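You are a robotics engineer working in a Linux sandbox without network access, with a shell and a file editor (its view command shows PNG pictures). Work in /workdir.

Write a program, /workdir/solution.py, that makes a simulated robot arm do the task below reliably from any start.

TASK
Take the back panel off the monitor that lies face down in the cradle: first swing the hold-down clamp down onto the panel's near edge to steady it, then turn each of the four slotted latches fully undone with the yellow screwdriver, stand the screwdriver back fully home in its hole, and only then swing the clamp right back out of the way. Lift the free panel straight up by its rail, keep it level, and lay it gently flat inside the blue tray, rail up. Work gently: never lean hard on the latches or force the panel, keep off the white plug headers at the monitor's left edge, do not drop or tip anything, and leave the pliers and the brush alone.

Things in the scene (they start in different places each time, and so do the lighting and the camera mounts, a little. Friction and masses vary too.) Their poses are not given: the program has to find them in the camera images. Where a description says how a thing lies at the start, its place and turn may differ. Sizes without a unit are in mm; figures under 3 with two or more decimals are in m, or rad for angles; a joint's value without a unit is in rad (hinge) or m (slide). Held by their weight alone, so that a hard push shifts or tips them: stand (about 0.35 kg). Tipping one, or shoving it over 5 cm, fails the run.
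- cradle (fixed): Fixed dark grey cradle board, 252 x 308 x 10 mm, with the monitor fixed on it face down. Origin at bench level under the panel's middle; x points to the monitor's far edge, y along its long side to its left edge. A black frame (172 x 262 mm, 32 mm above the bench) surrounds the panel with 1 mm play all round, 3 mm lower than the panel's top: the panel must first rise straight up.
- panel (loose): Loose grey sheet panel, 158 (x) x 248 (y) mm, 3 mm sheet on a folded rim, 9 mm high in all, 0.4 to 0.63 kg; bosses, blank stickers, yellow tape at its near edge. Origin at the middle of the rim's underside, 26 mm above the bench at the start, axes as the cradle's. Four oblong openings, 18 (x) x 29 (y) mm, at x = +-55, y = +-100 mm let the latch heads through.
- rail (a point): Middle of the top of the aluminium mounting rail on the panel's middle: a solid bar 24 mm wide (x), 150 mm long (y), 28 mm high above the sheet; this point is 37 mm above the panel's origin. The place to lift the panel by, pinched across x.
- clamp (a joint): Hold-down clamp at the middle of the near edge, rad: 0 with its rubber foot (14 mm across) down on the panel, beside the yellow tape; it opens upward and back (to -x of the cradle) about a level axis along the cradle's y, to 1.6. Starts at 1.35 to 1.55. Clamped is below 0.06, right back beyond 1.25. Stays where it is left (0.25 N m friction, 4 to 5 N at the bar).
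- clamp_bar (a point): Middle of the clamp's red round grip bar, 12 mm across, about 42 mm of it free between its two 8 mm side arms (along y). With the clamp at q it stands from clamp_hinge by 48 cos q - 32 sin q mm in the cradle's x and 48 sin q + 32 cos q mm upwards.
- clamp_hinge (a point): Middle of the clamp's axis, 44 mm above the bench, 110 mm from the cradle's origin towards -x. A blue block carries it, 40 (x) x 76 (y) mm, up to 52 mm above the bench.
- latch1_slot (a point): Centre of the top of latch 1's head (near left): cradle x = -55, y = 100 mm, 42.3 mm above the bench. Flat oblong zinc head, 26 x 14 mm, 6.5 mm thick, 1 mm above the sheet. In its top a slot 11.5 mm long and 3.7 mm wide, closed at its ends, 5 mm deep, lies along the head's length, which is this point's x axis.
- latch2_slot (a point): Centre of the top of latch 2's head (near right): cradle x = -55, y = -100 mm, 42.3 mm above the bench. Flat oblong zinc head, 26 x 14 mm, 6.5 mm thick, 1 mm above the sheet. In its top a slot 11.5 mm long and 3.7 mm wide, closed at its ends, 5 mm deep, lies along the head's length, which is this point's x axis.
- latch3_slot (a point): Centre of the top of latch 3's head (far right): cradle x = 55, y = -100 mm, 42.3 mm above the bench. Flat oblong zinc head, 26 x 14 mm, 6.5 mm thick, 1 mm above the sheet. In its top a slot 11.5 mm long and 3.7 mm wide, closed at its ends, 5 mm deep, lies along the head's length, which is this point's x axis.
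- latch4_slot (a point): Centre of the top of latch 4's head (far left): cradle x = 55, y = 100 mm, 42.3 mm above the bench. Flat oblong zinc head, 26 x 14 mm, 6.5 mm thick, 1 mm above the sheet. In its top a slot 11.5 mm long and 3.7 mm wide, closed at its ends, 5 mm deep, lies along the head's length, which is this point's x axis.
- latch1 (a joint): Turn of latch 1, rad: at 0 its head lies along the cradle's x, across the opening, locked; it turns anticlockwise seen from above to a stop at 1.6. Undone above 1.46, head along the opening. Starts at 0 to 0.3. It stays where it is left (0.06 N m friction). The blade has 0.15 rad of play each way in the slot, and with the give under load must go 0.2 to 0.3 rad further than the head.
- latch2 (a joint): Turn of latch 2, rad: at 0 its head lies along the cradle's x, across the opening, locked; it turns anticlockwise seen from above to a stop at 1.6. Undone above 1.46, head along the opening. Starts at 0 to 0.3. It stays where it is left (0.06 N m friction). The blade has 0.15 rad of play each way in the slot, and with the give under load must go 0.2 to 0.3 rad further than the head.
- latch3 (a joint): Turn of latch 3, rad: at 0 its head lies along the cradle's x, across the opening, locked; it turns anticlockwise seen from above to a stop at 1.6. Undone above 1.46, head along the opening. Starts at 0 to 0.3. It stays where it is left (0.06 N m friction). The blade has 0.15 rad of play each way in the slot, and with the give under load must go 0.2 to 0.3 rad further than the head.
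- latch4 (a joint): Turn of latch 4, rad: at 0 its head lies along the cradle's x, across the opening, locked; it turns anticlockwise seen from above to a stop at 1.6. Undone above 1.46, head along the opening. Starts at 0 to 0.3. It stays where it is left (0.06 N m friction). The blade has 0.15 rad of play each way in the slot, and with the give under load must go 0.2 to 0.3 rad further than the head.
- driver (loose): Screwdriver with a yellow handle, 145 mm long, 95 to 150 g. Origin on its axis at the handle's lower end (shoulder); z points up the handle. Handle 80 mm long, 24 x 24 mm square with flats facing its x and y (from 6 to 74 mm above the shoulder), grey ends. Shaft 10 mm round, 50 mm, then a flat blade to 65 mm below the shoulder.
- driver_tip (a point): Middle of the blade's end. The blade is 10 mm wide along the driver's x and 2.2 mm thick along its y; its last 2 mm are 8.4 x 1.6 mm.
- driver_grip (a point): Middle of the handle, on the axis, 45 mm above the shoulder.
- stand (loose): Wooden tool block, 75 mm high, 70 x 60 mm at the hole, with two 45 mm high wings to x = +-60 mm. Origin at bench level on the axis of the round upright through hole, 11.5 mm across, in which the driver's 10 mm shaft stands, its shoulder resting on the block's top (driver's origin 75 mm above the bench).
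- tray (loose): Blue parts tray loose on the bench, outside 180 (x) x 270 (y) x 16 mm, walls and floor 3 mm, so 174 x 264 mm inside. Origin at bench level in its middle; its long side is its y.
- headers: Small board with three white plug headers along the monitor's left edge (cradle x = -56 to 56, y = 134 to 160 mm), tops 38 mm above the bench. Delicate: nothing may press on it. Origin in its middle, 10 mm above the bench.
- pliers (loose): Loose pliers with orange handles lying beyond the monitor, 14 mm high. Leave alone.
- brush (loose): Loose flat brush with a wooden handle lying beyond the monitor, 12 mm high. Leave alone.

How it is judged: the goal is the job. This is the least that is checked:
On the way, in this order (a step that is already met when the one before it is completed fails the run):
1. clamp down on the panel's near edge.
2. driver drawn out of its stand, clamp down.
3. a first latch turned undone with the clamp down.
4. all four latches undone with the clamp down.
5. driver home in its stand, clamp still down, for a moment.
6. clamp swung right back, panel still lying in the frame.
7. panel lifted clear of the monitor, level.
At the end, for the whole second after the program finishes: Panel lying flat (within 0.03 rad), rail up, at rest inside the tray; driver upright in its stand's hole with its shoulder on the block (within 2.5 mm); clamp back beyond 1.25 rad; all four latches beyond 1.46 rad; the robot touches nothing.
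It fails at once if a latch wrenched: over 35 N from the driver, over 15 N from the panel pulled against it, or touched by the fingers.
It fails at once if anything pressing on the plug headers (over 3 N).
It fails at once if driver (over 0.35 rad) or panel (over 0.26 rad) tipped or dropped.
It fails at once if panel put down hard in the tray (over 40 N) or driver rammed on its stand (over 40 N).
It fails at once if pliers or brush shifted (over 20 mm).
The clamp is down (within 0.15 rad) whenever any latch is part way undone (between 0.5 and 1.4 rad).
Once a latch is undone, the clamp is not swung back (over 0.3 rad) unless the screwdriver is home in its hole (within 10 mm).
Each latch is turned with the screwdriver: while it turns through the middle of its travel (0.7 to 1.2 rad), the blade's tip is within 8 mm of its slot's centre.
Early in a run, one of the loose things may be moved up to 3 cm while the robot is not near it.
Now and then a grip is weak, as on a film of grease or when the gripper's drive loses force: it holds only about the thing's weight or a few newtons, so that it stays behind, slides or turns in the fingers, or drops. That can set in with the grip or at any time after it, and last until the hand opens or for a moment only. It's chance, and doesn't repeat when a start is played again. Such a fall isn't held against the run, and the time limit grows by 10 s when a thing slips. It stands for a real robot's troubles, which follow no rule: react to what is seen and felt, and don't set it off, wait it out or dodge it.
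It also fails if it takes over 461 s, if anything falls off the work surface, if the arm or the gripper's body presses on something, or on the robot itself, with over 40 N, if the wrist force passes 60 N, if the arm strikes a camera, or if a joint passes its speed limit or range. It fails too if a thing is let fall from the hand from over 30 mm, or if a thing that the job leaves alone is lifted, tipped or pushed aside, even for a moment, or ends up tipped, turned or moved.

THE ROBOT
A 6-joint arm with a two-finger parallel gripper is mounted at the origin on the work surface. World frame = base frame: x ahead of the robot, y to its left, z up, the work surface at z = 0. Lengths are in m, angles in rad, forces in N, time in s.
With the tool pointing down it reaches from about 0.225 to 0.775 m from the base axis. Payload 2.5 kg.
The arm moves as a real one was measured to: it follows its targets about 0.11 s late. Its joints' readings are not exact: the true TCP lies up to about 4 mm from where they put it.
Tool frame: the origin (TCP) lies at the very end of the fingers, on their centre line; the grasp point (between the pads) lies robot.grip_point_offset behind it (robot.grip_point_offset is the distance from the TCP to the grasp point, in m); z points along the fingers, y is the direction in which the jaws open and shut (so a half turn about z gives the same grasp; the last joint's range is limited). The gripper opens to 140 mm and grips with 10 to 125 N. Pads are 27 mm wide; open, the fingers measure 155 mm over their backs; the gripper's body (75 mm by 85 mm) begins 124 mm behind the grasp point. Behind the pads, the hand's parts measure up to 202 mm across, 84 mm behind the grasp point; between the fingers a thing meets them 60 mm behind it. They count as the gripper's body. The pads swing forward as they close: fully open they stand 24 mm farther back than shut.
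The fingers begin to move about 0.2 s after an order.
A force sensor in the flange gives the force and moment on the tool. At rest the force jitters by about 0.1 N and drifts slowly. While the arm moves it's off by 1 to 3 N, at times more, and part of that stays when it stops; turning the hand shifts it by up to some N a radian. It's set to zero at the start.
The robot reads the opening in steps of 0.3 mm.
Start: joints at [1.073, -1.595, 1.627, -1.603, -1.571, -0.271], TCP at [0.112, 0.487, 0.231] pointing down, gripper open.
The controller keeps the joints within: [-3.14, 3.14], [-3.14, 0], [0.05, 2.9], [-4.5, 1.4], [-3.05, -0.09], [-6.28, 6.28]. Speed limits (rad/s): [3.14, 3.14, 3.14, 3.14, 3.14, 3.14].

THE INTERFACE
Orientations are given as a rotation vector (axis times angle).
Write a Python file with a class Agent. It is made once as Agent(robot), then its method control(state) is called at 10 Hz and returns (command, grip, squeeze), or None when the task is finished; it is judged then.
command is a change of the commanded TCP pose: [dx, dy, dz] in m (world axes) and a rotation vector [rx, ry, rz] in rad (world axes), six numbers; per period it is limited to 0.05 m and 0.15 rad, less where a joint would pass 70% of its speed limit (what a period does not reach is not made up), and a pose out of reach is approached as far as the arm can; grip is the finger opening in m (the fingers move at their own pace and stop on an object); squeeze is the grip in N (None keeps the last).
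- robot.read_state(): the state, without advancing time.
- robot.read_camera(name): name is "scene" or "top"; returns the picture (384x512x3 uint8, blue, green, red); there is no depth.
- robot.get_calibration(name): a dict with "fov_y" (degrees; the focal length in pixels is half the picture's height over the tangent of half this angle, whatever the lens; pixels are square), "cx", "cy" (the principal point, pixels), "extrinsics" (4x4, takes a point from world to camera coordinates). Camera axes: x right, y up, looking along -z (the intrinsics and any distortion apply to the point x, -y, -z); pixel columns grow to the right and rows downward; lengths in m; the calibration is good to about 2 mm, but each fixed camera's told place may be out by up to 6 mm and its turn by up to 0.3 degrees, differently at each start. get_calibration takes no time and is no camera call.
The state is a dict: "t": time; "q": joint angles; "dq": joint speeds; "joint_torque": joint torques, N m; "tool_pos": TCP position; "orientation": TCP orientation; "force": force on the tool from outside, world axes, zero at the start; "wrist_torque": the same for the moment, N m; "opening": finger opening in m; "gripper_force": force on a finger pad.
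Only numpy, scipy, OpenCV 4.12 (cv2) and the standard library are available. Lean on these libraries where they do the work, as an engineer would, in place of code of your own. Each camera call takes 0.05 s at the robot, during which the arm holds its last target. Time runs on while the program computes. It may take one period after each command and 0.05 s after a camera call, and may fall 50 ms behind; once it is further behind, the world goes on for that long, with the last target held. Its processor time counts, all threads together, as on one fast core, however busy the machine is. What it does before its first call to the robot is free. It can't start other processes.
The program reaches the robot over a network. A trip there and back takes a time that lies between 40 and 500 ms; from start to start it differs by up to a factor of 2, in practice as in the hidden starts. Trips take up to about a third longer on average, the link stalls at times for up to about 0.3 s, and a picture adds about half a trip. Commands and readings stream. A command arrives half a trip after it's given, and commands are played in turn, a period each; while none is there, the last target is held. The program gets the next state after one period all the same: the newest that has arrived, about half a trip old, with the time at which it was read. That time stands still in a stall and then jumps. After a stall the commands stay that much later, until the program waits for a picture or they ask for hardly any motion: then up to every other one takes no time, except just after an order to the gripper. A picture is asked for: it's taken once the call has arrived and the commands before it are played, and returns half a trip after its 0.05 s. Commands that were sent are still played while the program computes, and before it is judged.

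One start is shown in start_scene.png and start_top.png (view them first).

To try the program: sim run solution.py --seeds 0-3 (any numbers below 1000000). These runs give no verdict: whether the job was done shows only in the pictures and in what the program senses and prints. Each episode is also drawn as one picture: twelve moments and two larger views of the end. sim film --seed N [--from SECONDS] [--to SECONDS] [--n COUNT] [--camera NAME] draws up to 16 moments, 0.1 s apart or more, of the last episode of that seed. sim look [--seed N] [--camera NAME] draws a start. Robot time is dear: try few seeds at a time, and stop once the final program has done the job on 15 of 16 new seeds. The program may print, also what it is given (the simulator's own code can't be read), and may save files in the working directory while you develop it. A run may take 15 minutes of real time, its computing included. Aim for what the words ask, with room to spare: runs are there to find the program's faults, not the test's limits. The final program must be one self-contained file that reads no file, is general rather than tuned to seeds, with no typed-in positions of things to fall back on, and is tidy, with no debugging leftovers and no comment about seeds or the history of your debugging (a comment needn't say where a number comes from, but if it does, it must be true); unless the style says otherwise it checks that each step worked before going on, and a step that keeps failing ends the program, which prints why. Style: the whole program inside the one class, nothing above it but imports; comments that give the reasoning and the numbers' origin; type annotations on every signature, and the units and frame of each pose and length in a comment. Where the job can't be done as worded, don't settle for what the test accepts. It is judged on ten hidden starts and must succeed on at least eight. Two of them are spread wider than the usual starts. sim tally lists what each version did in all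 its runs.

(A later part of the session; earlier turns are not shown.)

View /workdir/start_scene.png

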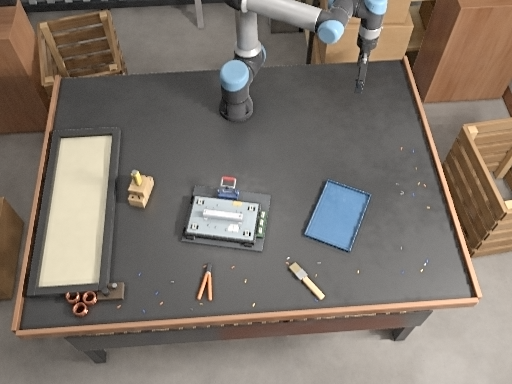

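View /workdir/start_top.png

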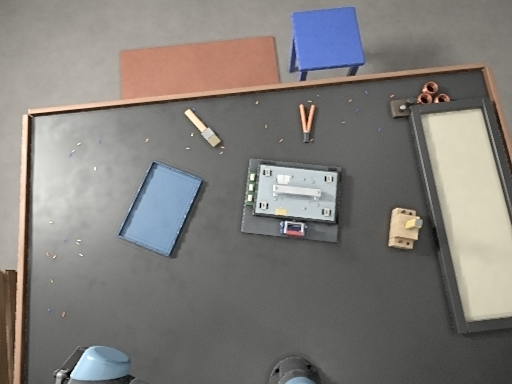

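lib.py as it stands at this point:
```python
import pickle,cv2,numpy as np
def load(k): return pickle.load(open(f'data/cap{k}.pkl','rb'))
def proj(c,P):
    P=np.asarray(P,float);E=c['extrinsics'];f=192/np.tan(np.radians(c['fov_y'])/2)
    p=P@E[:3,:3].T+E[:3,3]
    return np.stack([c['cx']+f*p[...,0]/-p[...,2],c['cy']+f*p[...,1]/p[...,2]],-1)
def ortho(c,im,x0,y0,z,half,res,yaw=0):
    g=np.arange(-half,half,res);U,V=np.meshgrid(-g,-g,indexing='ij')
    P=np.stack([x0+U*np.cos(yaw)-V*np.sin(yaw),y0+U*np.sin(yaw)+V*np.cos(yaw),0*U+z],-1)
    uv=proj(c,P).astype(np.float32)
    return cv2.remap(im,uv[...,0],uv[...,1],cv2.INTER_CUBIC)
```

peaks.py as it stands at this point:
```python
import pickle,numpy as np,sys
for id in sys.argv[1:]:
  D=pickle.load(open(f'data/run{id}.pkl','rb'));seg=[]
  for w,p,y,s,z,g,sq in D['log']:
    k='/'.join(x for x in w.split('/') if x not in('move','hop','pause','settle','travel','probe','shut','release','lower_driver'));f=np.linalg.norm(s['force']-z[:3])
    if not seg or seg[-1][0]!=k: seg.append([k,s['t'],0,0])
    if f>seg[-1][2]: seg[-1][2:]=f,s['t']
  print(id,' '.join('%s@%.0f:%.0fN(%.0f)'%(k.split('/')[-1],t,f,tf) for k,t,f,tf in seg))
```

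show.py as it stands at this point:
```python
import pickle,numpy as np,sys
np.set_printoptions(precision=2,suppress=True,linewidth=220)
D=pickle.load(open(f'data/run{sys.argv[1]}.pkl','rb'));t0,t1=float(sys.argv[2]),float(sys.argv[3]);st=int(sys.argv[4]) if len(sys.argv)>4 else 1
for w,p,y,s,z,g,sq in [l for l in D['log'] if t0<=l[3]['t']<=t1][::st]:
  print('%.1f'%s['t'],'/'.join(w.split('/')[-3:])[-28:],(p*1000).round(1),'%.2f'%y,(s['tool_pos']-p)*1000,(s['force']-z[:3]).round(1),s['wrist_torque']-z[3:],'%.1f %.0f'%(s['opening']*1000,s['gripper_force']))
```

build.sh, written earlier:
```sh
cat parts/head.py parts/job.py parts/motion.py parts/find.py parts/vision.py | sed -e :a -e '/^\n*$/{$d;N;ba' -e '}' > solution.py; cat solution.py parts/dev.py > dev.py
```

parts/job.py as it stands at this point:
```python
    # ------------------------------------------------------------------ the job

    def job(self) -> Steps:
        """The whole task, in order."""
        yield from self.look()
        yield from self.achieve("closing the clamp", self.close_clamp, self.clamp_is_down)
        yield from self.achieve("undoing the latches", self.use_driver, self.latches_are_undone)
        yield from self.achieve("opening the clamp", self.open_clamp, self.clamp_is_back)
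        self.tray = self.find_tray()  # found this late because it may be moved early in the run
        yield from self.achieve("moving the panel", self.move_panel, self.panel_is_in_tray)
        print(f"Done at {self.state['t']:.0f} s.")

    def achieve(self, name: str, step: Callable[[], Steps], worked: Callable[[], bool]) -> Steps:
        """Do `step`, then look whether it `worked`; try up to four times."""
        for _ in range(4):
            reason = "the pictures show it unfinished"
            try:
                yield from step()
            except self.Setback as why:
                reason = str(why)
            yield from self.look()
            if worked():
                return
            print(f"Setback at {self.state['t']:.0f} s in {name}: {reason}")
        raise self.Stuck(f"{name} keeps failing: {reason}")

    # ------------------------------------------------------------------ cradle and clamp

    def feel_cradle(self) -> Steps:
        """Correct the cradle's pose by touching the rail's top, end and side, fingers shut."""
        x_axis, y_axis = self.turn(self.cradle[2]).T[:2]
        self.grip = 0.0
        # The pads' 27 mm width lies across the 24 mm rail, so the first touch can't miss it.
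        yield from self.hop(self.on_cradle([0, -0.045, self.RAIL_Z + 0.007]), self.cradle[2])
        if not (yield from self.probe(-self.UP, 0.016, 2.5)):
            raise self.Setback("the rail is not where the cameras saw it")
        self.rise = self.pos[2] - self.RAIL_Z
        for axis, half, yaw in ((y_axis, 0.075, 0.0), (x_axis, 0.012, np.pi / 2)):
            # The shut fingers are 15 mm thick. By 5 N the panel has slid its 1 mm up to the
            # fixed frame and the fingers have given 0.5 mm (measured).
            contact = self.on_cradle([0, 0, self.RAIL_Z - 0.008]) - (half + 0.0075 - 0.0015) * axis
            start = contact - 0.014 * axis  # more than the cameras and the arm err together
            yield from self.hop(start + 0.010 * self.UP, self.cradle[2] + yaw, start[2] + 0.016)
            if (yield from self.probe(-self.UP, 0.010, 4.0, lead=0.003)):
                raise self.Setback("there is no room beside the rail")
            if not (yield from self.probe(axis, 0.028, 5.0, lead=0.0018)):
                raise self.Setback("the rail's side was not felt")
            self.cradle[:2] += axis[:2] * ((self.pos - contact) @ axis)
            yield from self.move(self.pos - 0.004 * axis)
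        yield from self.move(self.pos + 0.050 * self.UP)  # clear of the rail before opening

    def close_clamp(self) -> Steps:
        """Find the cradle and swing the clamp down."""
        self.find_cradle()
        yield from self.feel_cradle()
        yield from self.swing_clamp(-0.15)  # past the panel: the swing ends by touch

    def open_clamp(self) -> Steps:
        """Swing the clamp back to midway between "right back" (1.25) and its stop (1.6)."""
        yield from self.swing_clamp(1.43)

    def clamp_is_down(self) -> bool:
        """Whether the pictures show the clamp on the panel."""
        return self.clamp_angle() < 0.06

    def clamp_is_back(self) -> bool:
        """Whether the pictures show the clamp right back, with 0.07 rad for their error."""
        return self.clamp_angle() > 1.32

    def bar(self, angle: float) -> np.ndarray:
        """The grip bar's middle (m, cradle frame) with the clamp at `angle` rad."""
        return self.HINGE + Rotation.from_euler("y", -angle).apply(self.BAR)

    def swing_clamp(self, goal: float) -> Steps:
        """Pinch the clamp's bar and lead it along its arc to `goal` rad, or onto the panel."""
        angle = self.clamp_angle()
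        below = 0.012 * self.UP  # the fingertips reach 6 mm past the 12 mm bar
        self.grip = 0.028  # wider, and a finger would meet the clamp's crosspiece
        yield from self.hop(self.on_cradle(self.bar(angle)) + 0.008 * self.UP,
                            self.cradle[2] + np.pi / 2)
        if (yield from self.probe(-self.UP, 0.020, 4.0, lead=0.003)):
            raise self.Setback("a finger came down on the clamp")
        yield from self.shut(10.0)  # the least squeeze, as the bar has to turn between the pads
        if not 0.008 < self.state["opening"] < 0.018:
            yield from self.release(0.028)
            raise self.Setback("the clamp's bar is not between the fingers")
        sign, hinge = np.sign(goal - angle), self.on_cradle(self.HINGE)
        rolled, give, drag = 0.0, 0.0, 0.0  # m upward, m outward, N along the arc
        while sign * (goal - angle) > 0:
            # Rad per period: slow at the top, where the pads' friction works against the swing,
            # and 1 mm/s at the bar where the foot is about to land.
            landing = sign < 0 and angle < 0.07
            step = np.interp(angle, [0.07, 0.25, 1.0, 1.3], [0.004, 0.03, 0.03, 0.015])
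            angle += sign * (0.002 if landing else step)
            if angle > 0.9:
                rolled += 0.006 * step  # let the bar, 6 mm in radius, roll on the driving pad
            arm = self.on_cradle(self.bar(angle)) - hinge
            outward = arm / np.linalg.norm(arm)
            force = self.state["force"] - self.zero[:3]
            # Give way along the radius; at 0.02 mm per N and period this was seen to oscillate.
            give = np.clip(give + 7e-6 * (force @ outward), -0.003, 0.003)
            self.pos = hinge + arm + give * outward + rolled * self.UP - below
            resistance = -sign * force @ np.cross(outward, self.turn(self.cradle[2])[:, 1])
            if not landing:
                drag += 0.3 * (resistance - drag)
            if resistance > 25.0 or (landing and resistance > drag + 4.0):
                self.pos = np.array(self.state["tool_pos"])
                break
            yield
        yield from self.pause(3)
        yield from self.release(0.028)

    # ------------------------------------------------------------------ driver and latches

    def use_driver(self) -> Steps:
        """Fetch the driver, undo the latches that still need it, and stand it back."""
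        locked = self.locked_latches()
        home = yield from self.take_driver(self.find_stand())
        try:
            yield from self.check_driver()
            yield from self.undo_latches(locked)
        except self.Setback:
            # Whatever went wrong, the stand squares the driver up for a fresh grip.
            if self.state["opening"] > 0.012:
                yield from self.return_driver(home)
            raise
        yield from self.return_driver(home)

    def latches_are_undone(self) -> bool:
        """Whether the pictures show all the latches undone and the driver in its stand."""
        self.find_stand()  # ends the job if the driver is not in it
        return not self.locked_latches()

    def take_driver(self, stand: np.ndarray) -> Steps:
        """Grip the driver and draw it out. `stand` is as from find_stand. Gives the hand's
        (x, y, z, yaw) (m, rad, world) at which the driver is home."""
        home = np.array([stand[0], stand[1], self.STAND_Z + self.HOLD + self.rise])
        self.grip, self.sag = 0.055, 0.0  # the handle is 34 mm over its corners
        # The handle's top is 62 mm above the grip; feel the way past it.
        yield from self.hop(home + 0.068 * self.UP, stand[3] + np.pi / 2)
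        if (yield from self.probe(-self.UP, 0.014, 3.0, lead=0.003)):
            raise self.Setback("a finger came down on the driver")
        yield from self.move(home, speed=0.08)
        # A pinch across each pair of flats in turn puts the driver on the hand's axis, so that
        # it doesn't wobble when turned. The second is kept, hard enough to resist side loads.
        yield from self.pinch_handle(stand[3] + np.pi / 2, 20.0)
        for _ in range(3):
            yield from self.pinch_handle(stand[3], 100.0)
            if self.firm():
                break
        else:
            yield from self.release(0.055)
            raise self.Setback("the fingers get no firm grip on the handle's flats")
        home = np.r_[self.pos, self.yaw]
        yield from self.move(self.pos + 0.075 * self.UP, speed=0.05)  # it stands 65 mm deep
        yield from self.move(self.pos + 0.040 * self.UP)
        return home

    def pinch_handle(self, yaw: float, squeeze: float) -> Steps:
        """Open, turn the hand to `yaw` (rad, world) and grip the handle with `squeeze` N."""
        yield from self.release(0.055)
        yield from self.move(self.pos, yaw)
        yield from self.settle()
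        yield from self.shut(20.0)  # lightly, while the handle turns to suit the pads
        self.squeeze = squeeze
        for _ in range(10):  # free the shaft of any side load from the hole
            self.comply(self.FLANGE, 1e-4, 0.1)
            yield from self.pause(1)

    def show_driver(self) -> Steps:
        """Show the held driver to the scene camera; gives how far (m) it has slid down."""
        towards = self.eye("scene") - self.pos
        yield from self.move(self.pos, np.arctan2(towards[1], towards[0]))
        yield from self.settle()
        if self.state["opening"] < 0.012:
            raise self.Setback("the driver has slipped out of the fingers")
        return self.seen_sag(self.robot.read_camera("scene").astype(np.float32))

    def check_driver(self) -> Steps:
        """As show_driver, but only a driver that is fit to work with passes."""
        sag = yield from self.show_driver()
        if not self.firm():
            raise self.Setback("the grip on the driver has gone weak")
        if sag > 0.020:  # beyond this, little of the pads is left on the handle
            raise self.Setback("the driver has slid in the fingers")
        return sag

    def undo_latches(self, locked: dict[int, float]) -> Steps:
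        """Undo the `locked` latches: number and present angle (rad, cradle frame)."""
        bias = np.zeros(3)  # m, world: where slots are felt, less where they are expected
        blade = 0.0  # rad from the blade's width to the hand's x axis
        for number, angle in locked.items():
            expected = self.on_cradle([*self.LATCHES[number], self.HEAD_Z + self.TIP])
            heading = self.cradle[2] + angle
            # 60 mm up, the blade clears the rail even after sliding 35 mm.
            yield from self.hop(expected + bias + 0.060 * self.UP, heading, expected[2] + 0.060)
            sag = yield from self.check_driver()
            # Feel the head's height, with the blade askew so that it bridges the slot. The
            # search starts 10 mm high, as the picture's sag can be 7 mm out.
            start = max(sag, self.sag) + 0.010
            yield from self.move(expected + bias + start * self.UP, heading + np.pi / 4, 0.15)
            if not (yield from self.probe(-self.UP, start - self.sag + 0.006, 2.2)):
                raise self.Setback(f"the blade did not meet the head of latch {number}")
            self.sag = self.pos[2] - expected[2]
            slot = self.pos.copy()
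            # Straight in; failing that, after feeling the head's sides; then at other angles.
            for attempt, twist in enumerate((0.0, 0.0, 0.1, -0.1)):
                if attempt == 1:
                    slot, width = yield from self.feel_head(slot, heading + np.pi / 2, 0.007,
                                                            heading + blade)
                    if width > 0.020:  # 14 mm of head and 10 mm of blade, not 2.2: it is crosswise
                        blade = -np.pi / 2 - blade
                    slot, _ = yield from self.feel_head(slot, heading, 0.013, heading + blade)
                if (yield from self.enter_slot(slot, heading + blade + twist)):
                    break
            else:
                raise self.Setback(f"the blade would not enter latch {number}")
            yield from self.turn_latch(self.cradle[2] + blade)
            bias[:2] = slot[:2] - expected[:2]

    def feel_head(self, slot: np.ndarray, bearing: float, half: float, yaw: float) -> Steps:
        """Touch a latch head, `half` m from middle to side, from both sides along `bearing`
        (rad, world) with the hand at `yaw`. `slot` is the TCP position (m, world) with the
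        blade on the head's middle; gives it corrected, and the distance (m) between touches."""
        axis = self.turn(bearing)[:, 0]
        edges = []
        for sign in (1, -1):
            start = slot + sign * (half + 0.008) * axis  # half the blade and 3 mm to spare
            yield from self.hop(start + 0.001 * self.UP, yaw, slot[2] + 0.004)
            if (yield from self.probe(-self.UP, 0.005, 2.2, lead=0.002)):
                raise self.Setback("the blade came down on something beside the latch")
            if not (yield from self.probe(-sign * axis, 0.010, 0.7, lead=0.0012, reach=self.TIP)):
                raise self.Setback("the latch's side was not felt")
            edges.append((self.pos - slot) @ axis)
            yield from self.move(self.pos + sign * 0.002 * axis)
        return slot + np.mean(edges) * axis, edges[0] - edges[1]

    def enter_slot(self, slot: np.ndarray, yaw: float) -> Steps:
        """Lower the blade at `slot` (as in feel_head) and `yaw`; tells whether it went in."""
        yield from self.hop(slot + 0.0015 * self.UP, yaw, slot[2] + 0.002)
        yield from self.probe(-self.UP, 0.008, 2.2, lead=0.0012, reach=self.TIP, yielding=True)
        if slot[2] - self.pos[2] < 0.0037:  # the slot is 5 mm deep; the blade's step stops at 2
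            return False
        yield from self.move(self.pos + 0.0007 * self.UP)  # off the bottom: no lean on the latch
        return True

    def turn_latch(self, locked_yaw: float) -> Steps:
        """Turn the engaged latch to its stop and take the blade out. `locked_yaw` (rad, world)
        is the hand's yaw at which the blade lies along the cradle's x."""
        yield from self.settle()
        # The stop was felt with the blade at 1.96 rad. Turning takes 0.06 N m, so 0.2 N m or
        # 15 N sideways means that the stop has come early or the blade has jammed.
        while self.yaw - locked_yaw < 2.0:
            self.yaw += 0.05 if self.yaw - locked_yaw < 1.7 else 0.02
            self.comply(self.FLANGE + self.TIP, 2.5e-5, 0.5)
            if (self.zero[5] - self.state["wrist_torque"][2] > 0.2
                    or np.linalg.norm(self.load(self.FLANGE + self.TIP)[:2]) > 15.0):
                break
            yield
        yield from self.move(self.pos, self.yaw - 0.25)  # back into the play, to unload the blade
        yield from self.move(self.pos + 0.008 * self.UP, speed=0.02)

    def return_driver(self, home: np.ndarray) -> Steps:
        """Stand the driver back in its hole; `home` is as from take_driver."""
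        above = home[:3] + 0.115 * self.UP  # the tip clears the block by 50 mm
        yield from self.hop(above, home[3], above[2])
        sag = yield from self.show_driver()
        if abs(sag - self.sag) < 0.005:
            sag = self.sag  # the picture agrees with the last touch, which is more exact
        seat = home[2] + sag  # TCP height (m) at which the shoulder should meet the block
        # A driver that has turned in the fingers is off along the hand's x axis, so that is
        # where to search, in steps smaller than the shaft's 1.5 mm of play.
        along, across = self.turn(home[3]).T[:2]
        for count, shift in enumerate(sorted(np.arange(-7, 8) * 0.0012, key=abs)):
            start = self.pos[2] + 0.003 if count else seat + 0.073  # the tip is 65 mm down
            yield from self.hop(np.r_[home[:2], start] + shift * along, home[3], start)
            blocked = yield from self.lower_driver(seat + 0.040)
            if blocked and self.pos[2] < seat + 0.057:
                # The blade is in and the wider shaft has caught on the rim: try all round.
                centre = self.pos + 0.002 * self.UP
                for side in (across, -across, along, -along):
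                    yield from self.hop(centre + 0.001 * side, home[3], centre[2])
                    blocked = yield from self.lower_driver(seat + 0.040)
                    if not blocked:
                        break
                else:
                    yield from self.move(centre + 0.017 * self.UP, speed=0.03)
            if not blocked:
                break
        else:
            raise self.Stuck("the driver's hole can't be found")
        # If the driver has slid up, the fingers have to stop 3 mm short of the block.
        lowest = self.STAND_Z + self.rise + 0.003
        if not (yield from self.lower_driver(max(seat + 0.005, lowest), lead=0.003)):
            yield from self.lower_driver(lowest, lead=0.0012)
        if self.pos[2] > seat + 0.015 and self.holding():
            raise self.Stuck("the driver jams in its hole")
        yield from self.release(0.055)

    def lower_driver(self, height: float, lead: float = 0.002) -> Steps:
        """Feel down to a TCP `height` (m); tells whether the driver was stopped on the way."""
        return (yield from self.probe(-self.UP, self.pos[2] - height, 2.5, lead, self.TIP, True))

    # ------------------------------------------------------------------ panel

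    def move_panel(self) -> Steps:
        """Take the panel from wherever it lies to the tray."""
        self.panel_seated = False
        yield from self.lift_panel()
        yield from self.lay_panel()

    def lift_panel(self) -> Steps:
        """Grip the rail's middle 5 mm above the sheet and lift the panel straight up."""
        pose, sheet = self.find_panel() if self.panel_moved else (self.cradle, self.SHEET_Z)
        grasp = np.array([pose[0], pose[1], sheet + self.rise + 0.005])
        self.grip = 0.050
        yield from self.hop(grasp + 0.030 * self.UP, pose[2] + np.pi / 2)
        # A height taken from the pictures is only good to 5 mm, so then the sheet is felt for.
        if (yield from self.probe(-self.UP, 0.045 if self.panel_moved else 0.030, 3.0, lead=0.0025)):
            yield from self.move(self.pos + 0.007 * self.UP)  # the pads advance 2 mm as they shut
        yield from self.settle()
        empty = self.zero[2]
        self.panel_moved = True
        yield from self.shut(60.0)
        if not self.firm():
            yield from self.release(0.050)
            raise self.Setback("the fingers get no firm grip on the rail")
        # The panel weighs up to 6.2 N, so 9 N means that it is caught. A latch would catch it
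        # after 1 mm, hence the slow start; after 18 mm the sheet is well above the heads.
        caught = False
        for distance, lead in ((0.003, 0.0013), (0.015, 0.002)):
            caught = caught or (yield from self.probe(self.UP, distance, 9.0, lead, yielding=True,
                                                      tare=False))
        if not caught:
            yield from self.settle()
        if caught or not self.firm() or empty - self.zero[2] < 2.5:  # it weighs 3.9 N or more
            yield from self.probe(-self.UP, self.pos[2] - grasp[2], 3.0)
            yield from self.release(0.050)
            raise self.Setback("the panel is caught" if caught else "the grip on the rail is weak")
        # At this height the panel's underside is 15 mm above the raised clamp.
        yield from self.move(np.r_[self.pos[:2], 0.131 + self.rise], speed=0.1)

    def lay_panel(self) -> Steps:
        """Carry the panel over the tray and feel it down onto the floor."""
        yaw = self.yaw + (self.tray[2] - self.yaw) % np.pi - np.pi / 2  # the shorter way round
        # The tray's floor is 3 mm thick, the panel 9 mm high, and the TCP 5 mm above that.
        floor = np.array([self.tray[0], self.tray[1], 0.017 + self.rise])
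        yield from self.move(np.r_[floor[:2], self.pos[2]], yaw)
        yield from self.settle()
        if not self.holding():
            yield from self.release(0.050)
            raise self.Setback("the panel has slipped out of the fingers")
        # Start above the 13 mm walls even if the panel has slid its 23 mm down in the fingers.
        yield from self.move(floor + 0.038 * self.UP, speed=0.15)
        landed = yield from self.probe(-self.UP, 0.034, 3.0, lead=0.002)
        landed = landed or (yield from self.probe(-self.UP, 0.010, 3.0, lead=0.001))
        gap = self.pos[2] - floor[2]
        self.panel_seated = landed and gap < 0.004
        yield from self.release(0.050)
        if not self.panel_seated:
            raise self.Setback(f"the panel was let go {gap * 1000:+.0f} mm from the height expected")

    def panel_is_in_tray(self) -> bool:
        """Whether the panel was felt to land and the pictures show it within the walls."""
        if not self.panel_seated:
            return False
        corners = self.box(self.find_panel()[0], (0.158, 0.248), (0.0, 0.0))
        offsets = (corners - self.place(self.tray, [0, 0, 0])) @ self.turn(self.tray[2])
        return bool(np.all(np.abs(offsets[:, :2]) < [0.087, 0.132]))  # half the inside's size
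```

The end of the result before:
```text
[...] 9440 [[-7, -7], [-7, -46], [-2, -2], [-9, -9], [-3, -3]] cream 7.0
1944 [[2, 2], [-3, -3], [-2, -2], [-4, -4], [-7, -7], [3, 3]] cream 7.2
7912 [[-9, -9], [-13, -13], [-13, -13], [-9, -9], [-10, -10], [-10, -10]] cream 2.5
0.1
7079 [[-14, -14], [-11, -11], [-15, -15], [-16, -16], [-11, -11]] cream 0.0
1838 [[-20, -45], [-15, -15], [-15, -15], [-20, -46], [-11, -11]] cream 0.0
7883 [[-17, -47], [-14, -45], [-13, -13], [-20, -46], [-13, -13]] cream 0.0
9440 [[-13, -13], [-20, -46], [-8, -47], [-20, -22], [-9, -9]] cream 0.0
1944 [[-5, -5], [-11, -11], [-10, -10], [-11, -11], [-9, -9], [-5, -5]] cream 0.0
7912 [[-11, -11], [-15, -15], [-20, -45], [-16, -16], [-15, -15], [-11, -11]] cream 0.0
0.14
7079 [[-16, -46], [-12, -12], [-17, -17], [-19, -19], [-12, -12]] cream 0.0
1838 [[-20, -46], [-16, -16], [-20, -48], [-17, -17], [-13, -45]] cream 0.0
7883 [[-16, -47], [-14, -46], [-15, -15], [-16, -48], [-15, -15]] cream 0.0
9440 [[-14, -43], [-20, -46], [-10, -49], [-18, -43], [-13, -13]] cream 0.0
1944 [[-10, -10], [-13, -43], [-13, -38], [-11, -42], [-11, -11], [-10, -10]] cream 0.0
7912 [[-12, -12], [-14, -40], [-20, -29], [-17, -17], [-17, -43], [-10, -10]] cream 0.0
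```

```bash
cd /workdir; python3 - <<'E'
j=open('parts/job.py').read()
a='''        if abs(sag - self.sag) < 0.005:
            sag = self.sag  # the picture agrees with the last touch, which is more exact
'''
assert a in j
j=j.replace(a,'''        if sag < self.sag + 0.005:
            sag = self.sag  # the last touch is more exact, unless it has plainly slid since
''')
open('parts/job.py','w').write(j)
E
sh build.sh; cat > parts/inject.py <<'E'
Dev=Agent
class Agent(Dev):
    def __init__(s,robot):
        super().__init__(robot);s.n={};s.hold=None
        s.mode=MODES.get(s.id,'?');print('mode',s.mode)
    def count(s,k): s.n[k]=s.n.get(k,0)+1;return s.n[k]
    def find_stand(s):
        r=super().find_stand()
        if s.mode=='A': r[3]-=np.pi/2
        return r
    def undo_latches(s,l):
        d=np.array([.002,-.002,0])*(s.mode=='A');s.cradle+=d
        try: yield from super().undo_latches(l)
        finally: s.cradle-=d
    def return_driver(s,home):
        if s.mode=='A': home=home+np.r_[s.turn(home[3])@[.0035,.0012,0],0]
        yield from super().return_driver(home)
    def take_driver(s,st):
        s.count('take');return (yield from super().take_driver(st))
    def lift_panel(s):
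        s.count('lift');yield from super().lift_panel()
    def lay_panel(s):
        d=np.array([.016,0,0])*(s.mode=='B' and s.count('lay')==1);s.tray+=d
        try: yield from super().lay_panel()
        finally: s.tray-=d
    def control(s,st):
        r=super().control(st)
        if r is None: return r
        c,g,q=r;w=s.log[-1][0]
        if s.mode=='B' and s.n.get('take')==1 and w.endswith('take_driver/move') and q==100 and s.pos[2]<.09+.03: g=.027
        if s.mode=='C' and s.n.get('lift')==1 and 'lift_panel/probe' in w and q==60 and g==0: g=.03
        if s.mode=='C' and s.n.get('lift')==2 and 'lay_panel' in w and np.hypot(*(s.pos-s.tray)[:2])<.12: g=0.03 if s.count('drop')<6 else g
        return c,g,q
E
python3 - <<'E'
from lib import *
ids=['%04d'%(abs(load(k)[0]['top']['extrinsics'][0,3])*1e7%10000) for k in (9,10,11)]
open('inj.py','w').write(open('dev.py').read()+'\nMODES=%r\n'%dict(zip(ids,'ACB'))+open('parts/inject.py').read())
E
sim run inj.py --seeds 9-11
```

```text
seed 9: ran (371.39 s, 6.53 s of it while the program computed)
  peaks (forces smoothed over 0.04 s; joint_speed as a share of its limit): {'wrist_N': 18.34, 'joint_speed': 0.49}
  printed:
    id 6119
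    mode A
    clamp 1.44 clamp -0.04 latches [0.1  0.17 0.23 0.32] [sag seen -3] [sag seen -2] [felt sag 0.5 depth -0.1 False]
    head [-0.3058  2.3802  0.    ] 0.023682015318371354
    head [-1.5806 -0.2031  0.    ] 0.035744041081756
    [felt sag 0.5 depth 4.9 True]
    [sag seen 1] [felt sag 0.0 depth 4.9 True]
    [sag seen 2] [felt sag 0.1 depth 4.9 True]
    [sag seen -2] [felt sag 0.6 depth 4.9 True]
    [sag seen -3] home [-2.0237  1.8169  0.4243]
    latches [1.61 1.59 1.57 1.6 ] clamp -0.04 clamp 1.40 laid 0.7668945512348744
    panel (array([0.4685, 0.3973, 0.3506]), np.float64(0.01455353682592327)) off tray [ 0.3067  0.5966 -2.8262]
    Done at 368 s.
    look@0 feel_cradle@0 swing_clamp@36 look@58 take_driver@64 check_driver@93 undo_latches@96 return_driver@229 look@272 swing_clamp@279 look@307 lift_panel@312 lay_panel@343 look@364 end@368
seed 10: ran (412.33 s, 7.44 s of it while the program computed)
  peaks (forces smoothed over 0.04 s; joint_speed as a share of its limit): {'wrist_N': 22.7, 'joint_speed': 0.46}
  printed:
    id 5882
    mode C
    clamp 1.50 clamp 0.00 latches [0.2  0.05 0.09 0.08] [sag seen 1] [sag seen -1] [felt sag 0.6 depth 4.9 True]
    [sag seen -2] [felt sag 0.1 depth 5.0 True]
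    [sag seen -7] [felt sag -0.2 depth 4.8 True]
    [sag seen -5] [felt sag 0.2 depth 4.8 True]
    [sag seen 0] home [0.     0.     0.3921]
    latches [1.64 1.64 1.61 1.62] clamp 0.00 clamp 1.44 Setback at 278 s in moving the panel: the grip on the rail is weak
    panel (array([ 0.589 , -0.0744, -0.4487]), np.float64(0.035472983810422166)) off tray [ -34.8854 -418.2183  929.4244]
    Setback at 315 s in moving the panel: the panel has slipped out of the fingers
    panel (array([ 0.6357,  0.2973, -1.2661]), np.float64(0.022435710821788975)) off tray [ 11.8226 -46.5837 111.9884]
    Setback at 360 s in moving the panel: the panel was let go +9 mm from the height expected
    panel (array([ 0.6246,  0.3431, -1.3876]), np.float64(0.013333021664902907)) off tray [ 0.703  -0.7105 -9.4595]
    laid 0.790703283475469
    panel (array([ 0.6243,  0.3435, -1.382 ]), np.float64(0.013373841279138649)) off tray [ 0.4052 -0.31   -3.8815]
    Done at 409 s.
    look@0 feel_cradle@0 swing_clamp@32 look@54 take_driver@60 check_driver@92 undo_latches@93 return_driver@179 look@205 swing_clamp@213 look@237 lift_panel@242 look@272 lift_panel@278 lay_panel@307 look@310 lift_panel@315 lay_panel@343 look@355 lift_panel@360 lay_panel@389 look@404 end@409
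seed 11: stopped at 461.01 s: out of time (461.01 s, 11.03 s of it while the program computed)
  peaks (forces smoothed over 0.04 s; joint_speed as a share of its limit): {'wrist_N': 30.22, 'joint_speed': 0.48}
  printed:
    id 1247
    mode B
    clamp 1.54 clamp 0.00 latches [0.07 0.17 0.02 0.21] [sag seen 31] [sag seen 31] home [ 0.      0.     31.7502]
    latches [0.07 0.18 0.02 0.21] Setback at 139 s in undoing the latches: the driver has slid in the fingers
    latches [0.07 0.18 0.02 0.21] [sag seen 0] [sag seen -1] [felt sag -0.0 depth 5.0 True]
    [sag seen 0] [felt sag -0.6 depth 4.9 True]
    [sag seen -1] [felt sag -0.6 depth 5.0 True]
    [sag seen -3] [felt sag -0.3 depth 4.8 True]
    [sag seen 0] home [0.     0.     0.3554]
    latches [1.57 1.61 1.63 1.61] clamp 0.00 clamp 1.42 Setback at 389 s in moving the panel: the panel was let go +14 mm from the height expected
    panel (array([ 0.4201,  0.2901, -0.8622]), np.float64(0.02265206989547586)) off tray [15.1577  1.2272 12.0377]
    Setback at 437 s in moving the panel: the panel was let go +10 mm from the height expected
    panel (array([ 0.4042,  0.2892, -0.8723]), np.float64(0.012235923228905814)) off tray [-0.7388  0.2806  1.8908]
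seed 9 drawn, picture: /workdir/pics/film_27_9.png
seed 10 drawn, picture: /workdir/pics/film_27_10.png
seed 11 drawn, picture: /workdir/pics/film_27_11.png
3 run
```

View /workdir/pics/film_27_10.png

```bash
cd /workdir; python3 peaks.py 6119 5882 1247; python3 show.py 1247 405 432 8; python3 show.py 6119 235 272 8; sim tally | tail -2
```

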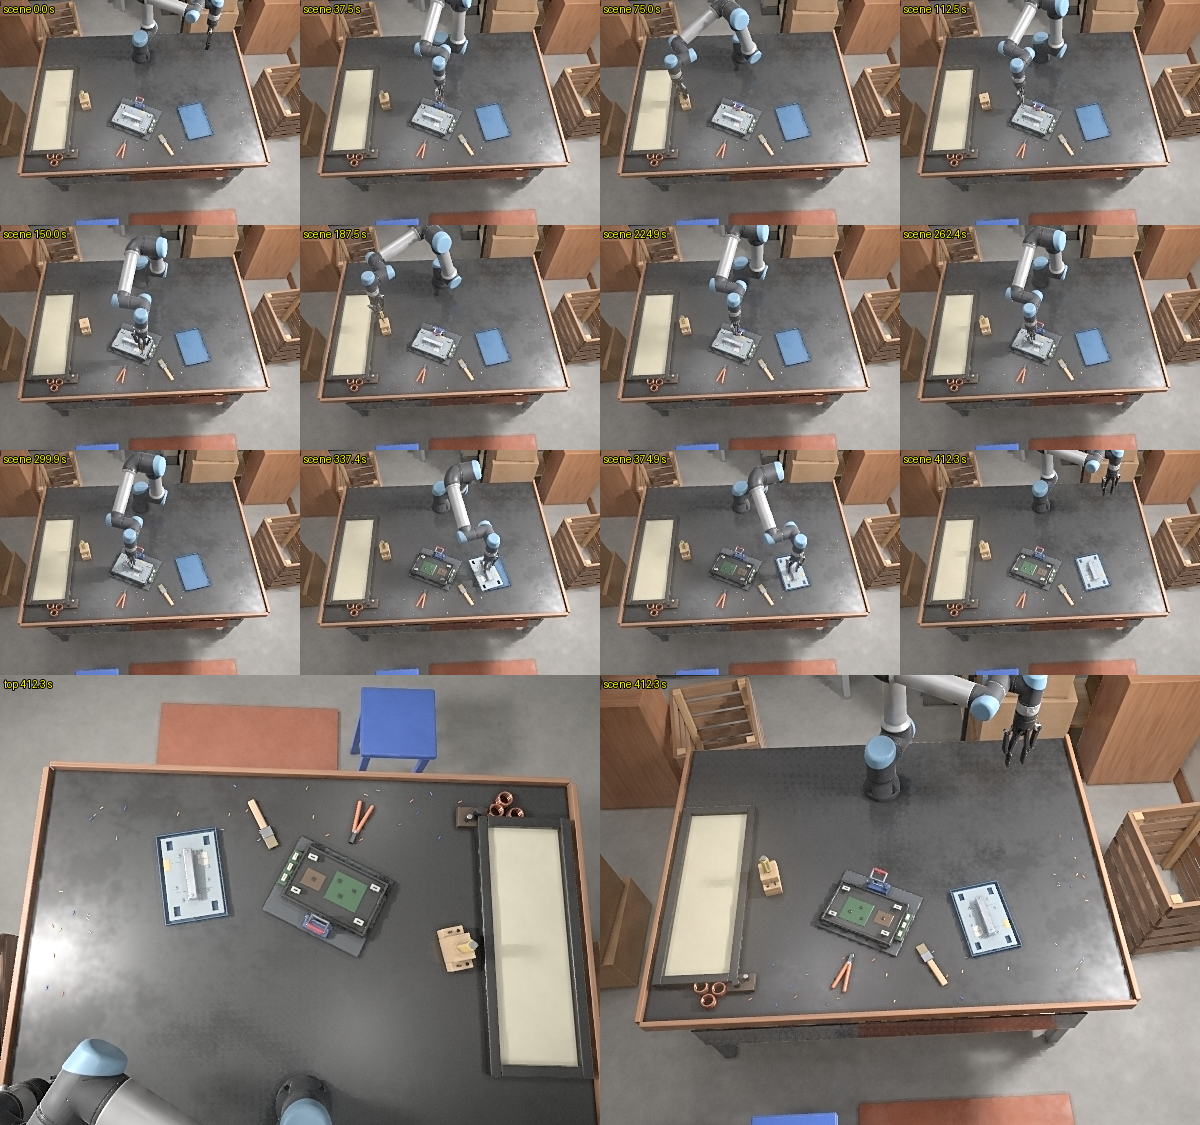

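```text
6119 look@0:0N(0) feel_cradle@0:15N(36) swing_clamp@36:18N(57) look@58:2N(61) take_driver@64:3N(71) pinch_handle@79:3N(86) take_driver@90:3N(93) show_driver@93:3N(95) undo_latches@96:3N(98) show_driver@98:2N(99) undo_latches@99:2N(107) enter_slot@107:11N(108) feel_head@111:8N(111) enter_slot@138:3N(139) turn_latch@145:9N(150) undo_latches@150:10N(151) show_driver@152:10N(152) undo_latches@153:3N(156) enter_slot@162:8N(162) turn_latch@170:7N(176) undo_latches@176:9N(178) show_driver@178:9N(178) undo_latches@180:3N(183) enter_slot@189:9N(190) turn_latch@198:8N(203) undo_latches@203:8N(204) show_driver@205:8N(206) undo_latches@207:2N(209) enter_slot@215:9N(215) turn_latch@223:8N(225) return_driver@229:9N(229) show_driver@232:9N(234) return_driver@234:11N(271) look@272:3N(274) swing_clamp@279:16N(303) look@307:3N(310) lift_panel@312:6N(339) lay_panel@343:13N(363) look@364:6N(366) end@368:0N(368)
5882 look@0:0N(0) feel_cradle@0:17N(31) swing_clamp@32:14N(53) look@54:3N(57) take_driver@60:4N(68) pinch_handle@74:3N(80) take_driver@89:3N(89) show_driver@92:3N(92) undo_latches@93:3N(95) show_driver@96:2N(96) undo_latches@97:1N(98) enter_slot@103:9N(103) turn_latch@108:9N(112) undo_latches@114:9N(115) show_driver@117:9N(118) undo_latches@118:1N(120) enter_slot@125:8N(125) turn_latch@130:9N(130) undo_latches@136:9N(137) show_driver@139:8N(139) undo_latches@140:2N(146) enter_slot@146:8N(147) turn_latch@152:7N(152) undo_latches@158:8N(158) show_driver@160:7N(161) undo_latches@162:2N(163) enter_slot@168:8N(168) turn_latch@173:9N(173) return_driver@179:9N(179) show_driver@182:8N(183) return_driver@184:11N(205) look@205:4N(210) swing_clamp@213:19N(233) look@237:4N(239) lift_panel@242:5N(259) look@272:5N(273) lift_panel@278:20N(295) lay_panel@307:8N(309) look@310:3N(313) lift_panel@315:15N(330) lay_panel@343:8N(355) look@355:7N(356) lift_panel@360:16N(376) lay_panel@389:7N(404) look@404:7N(408) end@409:0N(409)
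1247 look@0:0N(0) feel_cradle@0:18N(42) swing_clamp@42:19N(65) look@66:3N(70) take_driver@72:2N(77) pinch_handle@86:3N(96) take_driver@96:3N(98) show_driver@99:4N(101) return_driver@101:1N(103) show_driver@103:2N(104) return_driver@105:16N(132) look@132:3N(137) take_driver@139:4N(149) pinch_handle@157:3N(168) take_driver@168:3N(168) show_driver@171:3N(171) undo_latches@173:2N(175) show_driver@175:2N(176) undo_latches@177:2N(179) enter_slot@185:10N(185) turn_latch@191:9N(193) undo_latches@197:11N(198) show_driver@200:9N(200) undo_latches@201:2N(209) enter_slot@209:9N(210) turn_latch@216:8N(218) undo_latches@222:10N(224) show_driver@225:8N(226) undo_latches@227:2N(229) enter_slot@234:8N(235) turn_latch@241:7N(247) undo_latches@247:8N(249) show_driver@249:7N(249) undo_latches@251:2N(252) enter_slot@258:9N(259) turn_latch@265:8N(266) return_driver@270:10N(273) show_driver@273:8N(275) return_driver@276:15N(302) look@303:4N(306) swing_clamp@310:18N(331) look@335:3N(339) lift_panel@341:15N(360) lay_panel@370:22N(385) look@385:5N(388) lift_panel@389:30N(406) lay_panel@418:6N(432) look@432:6N(434) lift_panel@437:31N(454)
405.0 lift_panel/lift_panel/probe [420.1 290.1  19.5] 0.71 [-0.01  0.02  2.49] [0.9 0.5 0.4] [-0.01 -0.03 -0.  ] 49.8 0
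405.8 lift_panel/settle/pause [420.1 290.1  27.6] 0.71 [ 0.9   0.28 -7.34] [-5.1 -1.4 24.1] [-0.99  1.59 -0.06] 50.2 12
406.6 lift_panel/settle/pause [420.1 290.1  27.6] 0.71 [-0.04  0.02 -0.01] [0.2 0.1 0.1] [ 0.01 -0.   -0.01] 49.8 0
407.4 lift_panel/lift_panel/shut [420.1 290.1  27.6] 0.71 [-0.04  0.02 -0.01] [-0.  -0.1  0.2] [-0.01 -0.    0.01] 47.1 0
408.2 lift_panel/shut/pause [420.1 290.1  27.6] 0.71 [0.17 0.14 0.3 ] [-0.8  0.6  4.9] [-0.1   0.38 -0.06] 21.7 60
409.0 lift_panel/lift_panel/probe [420.  290.1  28.9] 0.71 [ 0.24  0.14 -1.  ] [-0.6  0.7  5. ] [-0.11  0.37 -0.06] 21.7 60
409.8 lift_panel/lift_panel/probe [420.  290.1  30.2] 0.71 [-0.24 -0.07 -1.3 ] [ 0.2 -0.3 -3.9] [-0.12 -0.01  0.04] 21.4 58
410.6 lift_panel/lift_panel/probe [420.  290.1  31.6] 0.71 [-0.35 -0.09 -1.68] [ 0.1 -0.4 -4.3] [0.   0.03 0.  ] 21.4 58
411.4 lift_panel/lift_panel/probe [420.  290.1  33.7] 0.71 [-0.32 -0.08 -2.  ] [-0.1  0.  -5. ] [-0.01  0.   -0.01] 21.4 58
412.2 lift_panel/lift_panel/probe [420.  290.1  35.5] 0.71 [-0.35 -0.09 -2.  ] [ 0.7 -0.5 -4.3] [-0.    0.01 -0.  ] 21.4 58
413.0 lift_panel/lift_panel/probe [420.  290.1  37.3] 0.71 [-0.35 -0.09 -2.  ] [ 0.6 -0.2 -4.6] [-0.    0.01  0.  ] 21.4 58
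413.8 lift_panel/lift_panel/probe [420.  290.1  39.2] 0.71 [-0.35 -0.09 -2.  ] [ 0.3  0.1 -4.7] [-0.    0.01  0.  ] 21.4 58
414.6 lift_panel/lift_panel/probe [420.  290.1  41.2] 0.71 [-0.37 -0.1  -2.  ] [ 0.4  0.2 -4.7] [-0.    0.03  0.01] 21.4 58
415.4 lift_panel/lift_panel/probe [420.  290.1  43.3] 0.71 [-0.35 -0.09 -2.  ] [ 0.7 -0.3 -4.1] [-0.01  0.02  0.  ] 21.4 58
416.2 lift_panel/lift_panel/probe [420.  290.1  45.2] 0.71 [-0.34 -0.08 -2.  ] [ 0.3 -0.1 -4.4] [-0.    0.02 -0.  ] 21.4 58
417.0 lift_panel/settle/pause [420.  290.1  45.6] 0.71 [-0.34 -0.09 -0.49] [ 0.9 -0.  -4.5] [-0.    0.02  0.01] 21.4 58
417.8 lift_panel/lift_panel/move [420.  290.1 101. ] 0.71 [ -0.44  -0.12 -53.37] [-0.4  0.6  0.2] [-0.01  0.01  0.01] 21.4 58
418.6 lay_panel/lay_panel/move [407.3 289.1 128.2] 0.70 [ 12.46   0.94 -18.03] [-1.1  0.1  0.2] [ 0.01 -0.02 -0.  ] 21.4 58
419.4 lay_panel/settle/pause [405.  288.9 128.2] 0.70 [ 0.1  -0.01 -0.31] [-0.3  0.1  0.5] [-0.    0.05 -0.01] 21.4 58
420.2 lay_panel/lay_panel/move [405.  288.9  76.3] 0.70 [-0.31 -0.08 51.6 ] [0.2 0.1 0.1] [-0.01 -0.    0.  ] 21.4 58
421.0 probe/settle/pause [405.  288.9  52.2] 0.70 [-0.4  -0.11  9.89] [-0.5  0.5 -0.4] [ 0.01 -0.01  0.01] 21.4 58
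421.8 lay_panel/lay_panel/probe [405.  288.9  50.7] 0.70 [-0.35 -0.09  1.17] [-0.1  0.1 -0.2] [ 0.  0. -0.] 21.4 58
422.6 lay_panel/lay_panel/probe [405.  288.9  48.3] 0.70 [-0.36 -0.1   1.67] [ 0.6 -0.1  0.1] [ 0.02 -0.01 -0.01] 21.4 58
423.4 lay_panel/lay_panel/probe [405.  288.9  46.2] 0.70 [-0.35 -0.09  1.67] [0.4 0.6 0.5] [ 0.01 -0.    0.01] 21.4 58
424.2 lay_panel/lay_panel/probe [405.  288.9  44. ] 0.70 [-0.34 -0.09  1.67] [0.4 0.7 1. ] [ 0.02 -0.01 -0.01] 21.4 58
425.0 lay_panel/lay_panel/probe [405.  288.9  41.6] 0.70 [-0.34 -0.09  1.67] [0.4 0.3 1. ] [ 0. -0. -0.] 21.4 58
425.8 lay_panel/lay_panel/probe [405.  288.9  39.1] 0.70 [-0.34 -0.09  1.67] [0.9 0.1 1. ] [ 0.02 -0.   -0.01] 21.4 58
426.6 lay_panel/lay_panel/probe [405.  288.9  36.7] 0.70 [-0.35 -0.1   1.67] [ 1.5 -0.1  0.6] [ 0.01  0.   -0.02] 21.4 58
427.4 lay_panel/lay_panel/probe [405.  288.9  34.4] 0.70 [-0.36 -0.1   1.67] [1.  0.2 0.3] [ 0.   -0.01 -0.01] 21.4 58
428.2 lay_panel/lay_panel/probe [405.  288.9  32.1] 0.70 [-0.35 -0.09  1.67] [ 0.2 -0.1  0.8] [ 0.    0.   -0.01] 21.4 58
429.0 lay_panel/lay_panel/probe [405.  288.9  29.8] 0.70 [-0.35 -0.09  1.67] [0.7 0.6 0.3] [ 0.01  0.01 -0.  ] 21.4 58
429.8 lay_panel/lay_panel/probe [405.  288.9  27.4] 0.70 [-0.36 -0.1   1.67] [0.8 0.6 0.4] [ 0.01 -0.   -0.  ] 21.4 58
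430.6 lay_panel/lay_panel/probe [405.  288.9  25. ] 0.70 [-0.35 -0.09  1.67] [0.4 0.3 0.9] [ 0.01 -0.01 -0.01] 21.4 58
431.4 lay_panel/lay_panel/probe [405.  288.9  22.8] 0.70 [-0.28 -0.03  1.67] [0.2 0.3 2.9] [ 0.09  0.16 -0.04] 21.4 58
235.1 return_driver/hop/move [ 564.7 -333.1  205. ] 0.27 [-0.08  0.05 -0.16] [-0.4 -0.1 -0. ] [ 0.01 -0.01  0.  ] 22.4 98
235.9 return_driver/hop/move [ 564.7 -333.1  205. ] -0.63 [-0.07  0.06 -0.16] [ 0.3  0.1 -0.6] [-0.   -0.01 -0.01] 22.4 98
236.7 return_driver/hop/move [ 564.7 -333.1  174.3] -0.87 [-0.08  0.05 30.53] [-2.9  1.1 -0.6] [-0.01 -0.    0.03] 22.4 98
237.5 probe/settle/pause [ 564.7 -333.1  163.5] -0.87 [-0.17  0.14  3.84] [-3.4 -0.1 -0. ] [ 0.02 -0.    0.04] 22.4 98
238.3 rn_driver/lower_driver/probe [ 564.7 -333.1  161.5] -0.87 [-0.08  0.07  1.84] [0.4 0.4 0.1] [-0.01 -0.   -0.01] 22.4 98
239.1 rn_driver/lower_driver/probe [ 564.7 -333.1  159.5] -0.87 [-0.09  0.07  1.84] [-0.4  0.2 -0.2] [ 0.   -0.    0.01] 22.4 98
239.9 rn_driver/lower_driver/probe [ 564.7 -333.1  157.5] -0.87 [-0.08  0.06  1.84] [-0.  -0.  -0.1] [-0.  0.  0.] 22.4 98
240.7 rn_driver/lower_driver/probe [ 564.7 -333.1  155.3] -0.87 [-0.08  0.06  1.84] [ 0.4  0.3 -0.3] [-0.   -0.01 -0.  ] 22.4 98
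241.5 rn_driver/lower_driver/probe [ 564.7 -333.1  153. ] -0.87 [-0.04  0.03  1.84] [ 0.5 -0.2  1.6] [ 0.03  0.05 -0.  ] 22.4 98
242.3 probe/settle/pause [ 563.9 -332.2  157.8] -0.87 [ 0.69 -0.86 -1.91] [ 0.1 -0.3 -0.1] [-0.02 -0.01 -0.01] 22.4 98
243.1 rn_driver/lower_driver/probe [ 563.9 -332.2  156.3] -0.87 [-0.08  0.06  1.34] [ 0.2 -0.1 -0.2] [-0.01  0.   -0.01] 22.4 98
243.9 rn_driver/lower_driver/probe [ 563.9 -332.2  153.8] -0.87 [-0.09  0.08  1.84] [-0.9 -0.4  0.8] [-0.01 -0.    0.02] 22.4 98
244.7 rn_driver/lower_driver/probe [ 563.9 -332.2  151.7] -0.87 [-0.17 -0.    1.84] [-1.9 -0.5  0.5] [-0.12  0.29  0.02] 22.4 98
245.5 probe/settle/pause [ 565.5 -334.   155.9] -0.87 [-1.81  1.82 -4.41] [-1.5 -0.6  0.9] [-0.12  0.37  0.02] 22.4 98
246.3 probe/settle/pause [ 565.5 -334.   155.9] -0.87 [-0.08  0.07 -0.17] [-0.3  0.4  0.1] [ 0.   -0.    0.01] 22.4 98
247.1 rn_driver/lower_driver/probe [ 565.5 -334.   153.8] -0.87 [-0.07  0.06  1.83] [0.1 0.1 0.4] [-0.  0.  0.] 22.4 98
247.9 probe/settle/pause [ 563.2 -331.2  157.7] -0.87 [ 2.4  -2.8  -3.87] [-0.5  0.7  6.6] [ 0.32  0.34 -0.01] 22.4 99
248.7 probe/settle/pause [ 563.2 -331.2  157.7] -0.87 [-0.08  0.06 -0.15] [ 0.5 -0.9  0. ] [-0.    0.   -0.01] 22.4 98
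249.5 rn_driver/lower_driver/probe [ 563.2 -331.2  155.2] -0.87 [-0.08  0.06  1.84] [ 0.2  0.1 -0.1] [-0.01 -0.01  0.01] 22.4 98
250.3 rn_driver/lower_driver/probe [ 563.2 -331.2  152.7] -0.87 [-0.09  0.06  1.84] [-0.4 -0.3  0.5] [ 0.01 -0.02  0.01] 22.4 98
251.1 rn_driver/lower_driver/probe [ 563.2 -331.2  150.2] -0.87 [-0.14  0.03  1.84] [-0.5  0.3  0.4] [-0.06  0.13  0.01] 22.4 98
251.9 rn_driver/lower_driver/probe [ 563.1 -331.2  147.9] -0.87 [-0.14  0.    1.84] [-0.7  0.7  1.6] [-0.12  0.22  0.01] 22.4 98
252.7 rn_driver/lower_driver/probe [ 563.1 -331.2  145.7] -0.87 [-0.13 -0.01  1.84] [-0.1  0.2  1. ] [-0.13  0.25 -0.02] 22.4 98
253.5 rn_driver/lower_driver/probe [ 563.  -331.2  143.6] -0.87 [-0.13 -0.01  1.84] [-0.6  0.4  1. ] [-0.14  0.27  0.01] 22.4 98
254.3 rn_driver/lower_driver/probe [ 562.9 -331.3  141.4] -0.87 [-0.12 -0.    1.84] [-1.2  0.6  0.4] [-0.14  0.24  0.01] 22.4 98
255.1 rn_driver/lower_driver/probe [ 562.9 -331.3  139. ] -0.87 [-0.13  0.01  1.84] [-1.1  0.   0.5] [-0.11  0.2   0.01] 22.4 98
255.9 rn_driver/lower_driver/probe [ 562.8 -331.3  136.7] -0.87 [-0.13  0.03  1.84] [-0.8  0.5  0.2] [-0.05  0.25  0.01] 22.4 98
256.7 rn_driver/lower_driver/probe [ 562.8 -331.3  134.3] -0.87 [-0.12  0.05  1.84] [-0.1  0.2 -0. ] [-0.03  0.23 -0.01] 22.4 98
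257.5 rn_driver/lower_driver/probe [ 562.8 -331.3  132. ] -0.87 [-0.13  0.06  1.84] [-0.8  0.1  0.4] [-0.01  0.18  0.01] 22.4 98
258.3 probe/settle/pause [ 562.7 -331.3  130.5] -0.87 [-0.14  0.06  1.02] [-0.3 -0.2  0.3] [0.01 0.16 0.  ] 22.4 98
259.1 rn_driver/lower_driver/probe [ 562.7 -331.3  127.4] -0.87 [-0.15  0.06  2.96] [-0.1  0.4 -0.1] [-0. -0.  0.] 22.4 98
259.9 rn_driver/lower_driver/probe [ 562.7 -331.3  124.3] -0.87 [-0.15  0.07  2.96] [-0.8  0.7 -0.3] [-0.01  0.02  0.01] 22.4 98
260.7 rn_driver/lower_driver/probe [ 562.7 -331.3  120.9] -0.87 [-0.16  0.05  2.96] [-0.7  1.  -0.7] [-0.02  0.06 -0.01] 22.4 98
261.5 rn_driver/lower_driver/probe [ 562.7 -331.3  117.2] -0.87 [-0.17  0.06  2.96] [-0.3  0.2 -0.1] [ 0.    0.07 -0.  ] 22.4 98
262.3 rn_driver/lower_driver/probe [ 562.7 -331.3  113.4] -0.87 [-0.18  0.06  2.96] [ 0.3  0.8 -0.4] [-0.01  0.1  -0.01] 22.4 98
263.1 rn_driver/lower_driver/probe [ 562.7 -331.3  109.6] -0.87 [-0.19  0.07  2.96] [-0.8  0.8 -0.8] [-0.02  0.1   0.01] 22.4 98
263.9 rn_driver/lower_driver/probe [ 562.7 -331.3  106. ] -0.87 [-0.2   0.07  2.96] [ 0.   0.6 -1.1] [-0.01  0.12 -0.01] 22.4 98
264.7 rn_driver/lower_driver/probe [ 562.7 -331.3  102.5] -0.87 [-0.2   0.06  2.96] [-0.5 -0.1 -0.9] [-0.01  0.14 -0.  ] 22.4 98
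265.5 rn_driver/lower_driver/probe [ 562.7 -331.3   99.1] -0.87 [-0.2   0.07  2.96] [-0.9  0.5 -0.9] [-0.02  0.15  0.  ] 22.4 98
266.3 rn_driver/lower_driver/probe [ 562.7 -331.3   95.5] -0.87 [-0.2   0.06  2.95] [-0.9  0.8 -1. ] [-0.02  0.16  0.01] 22.4 98
267.1 rn_driver/lower_driver/probe [ 562.7 -331.3   95.2] -0.87 [-0.21  0.07  0.11] [ 0.2  0.2 -0.1] [ 0.    0.   -0.01] 22.4 98
267.9 rn_driver/lower_driver/probe [ 562.7 -331.3   93.7] -0.87 [-0.21  0.07  1.01] [0.3 0.3 0. ] [ 0.    0.01 -0.01] 22.4 98
268.7 rn_driver/lower_driver/probe [ 562.7 -331.3   92.2] -0.87 [-0.22  0.06  1.01] [ 0.1 -0.1 -0.4] [-0.01  0.02 -0.  ] 22.4 98
269.5 rn_driver/lower_driver/probe [ 562.7 -331.3   90.8] -0.87 [-0.22  0.06  1.01] [0.2 0.1 0.1] [-0.    0.01 -0.  ] 22.4 98
270.3 rn_driver/lower_driver/probe [ 562.7 -331.3   89.6] -0.87 [-0.22  0.06  1.01] [-0.5 -0.1 -0.1] [-0.    0.03  0.02] 22.4 98
271.1 return_driver/release/pause [ 562.7 -331.3   90.4] -0.87 [ 0.05 -0.13 -0.28] [-2.8  1.5 10.1] [0.6  0.68 0.01] 22.4 99
271.9 look/hop/move [ 562.7 -331.3  132.7] -0.87 [ -0.03   0.01 -42.31] [0.2 0.  1.5] [ 0.   -0.31  0.01] 54.9 0
version 7, inj.py: 3 runs, on seeds 9-11; peak wrist force 30 N, highest fall 72 mm, largest shift of a thing to be left alone 0 mm
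The program as it stands hasn't run.
```

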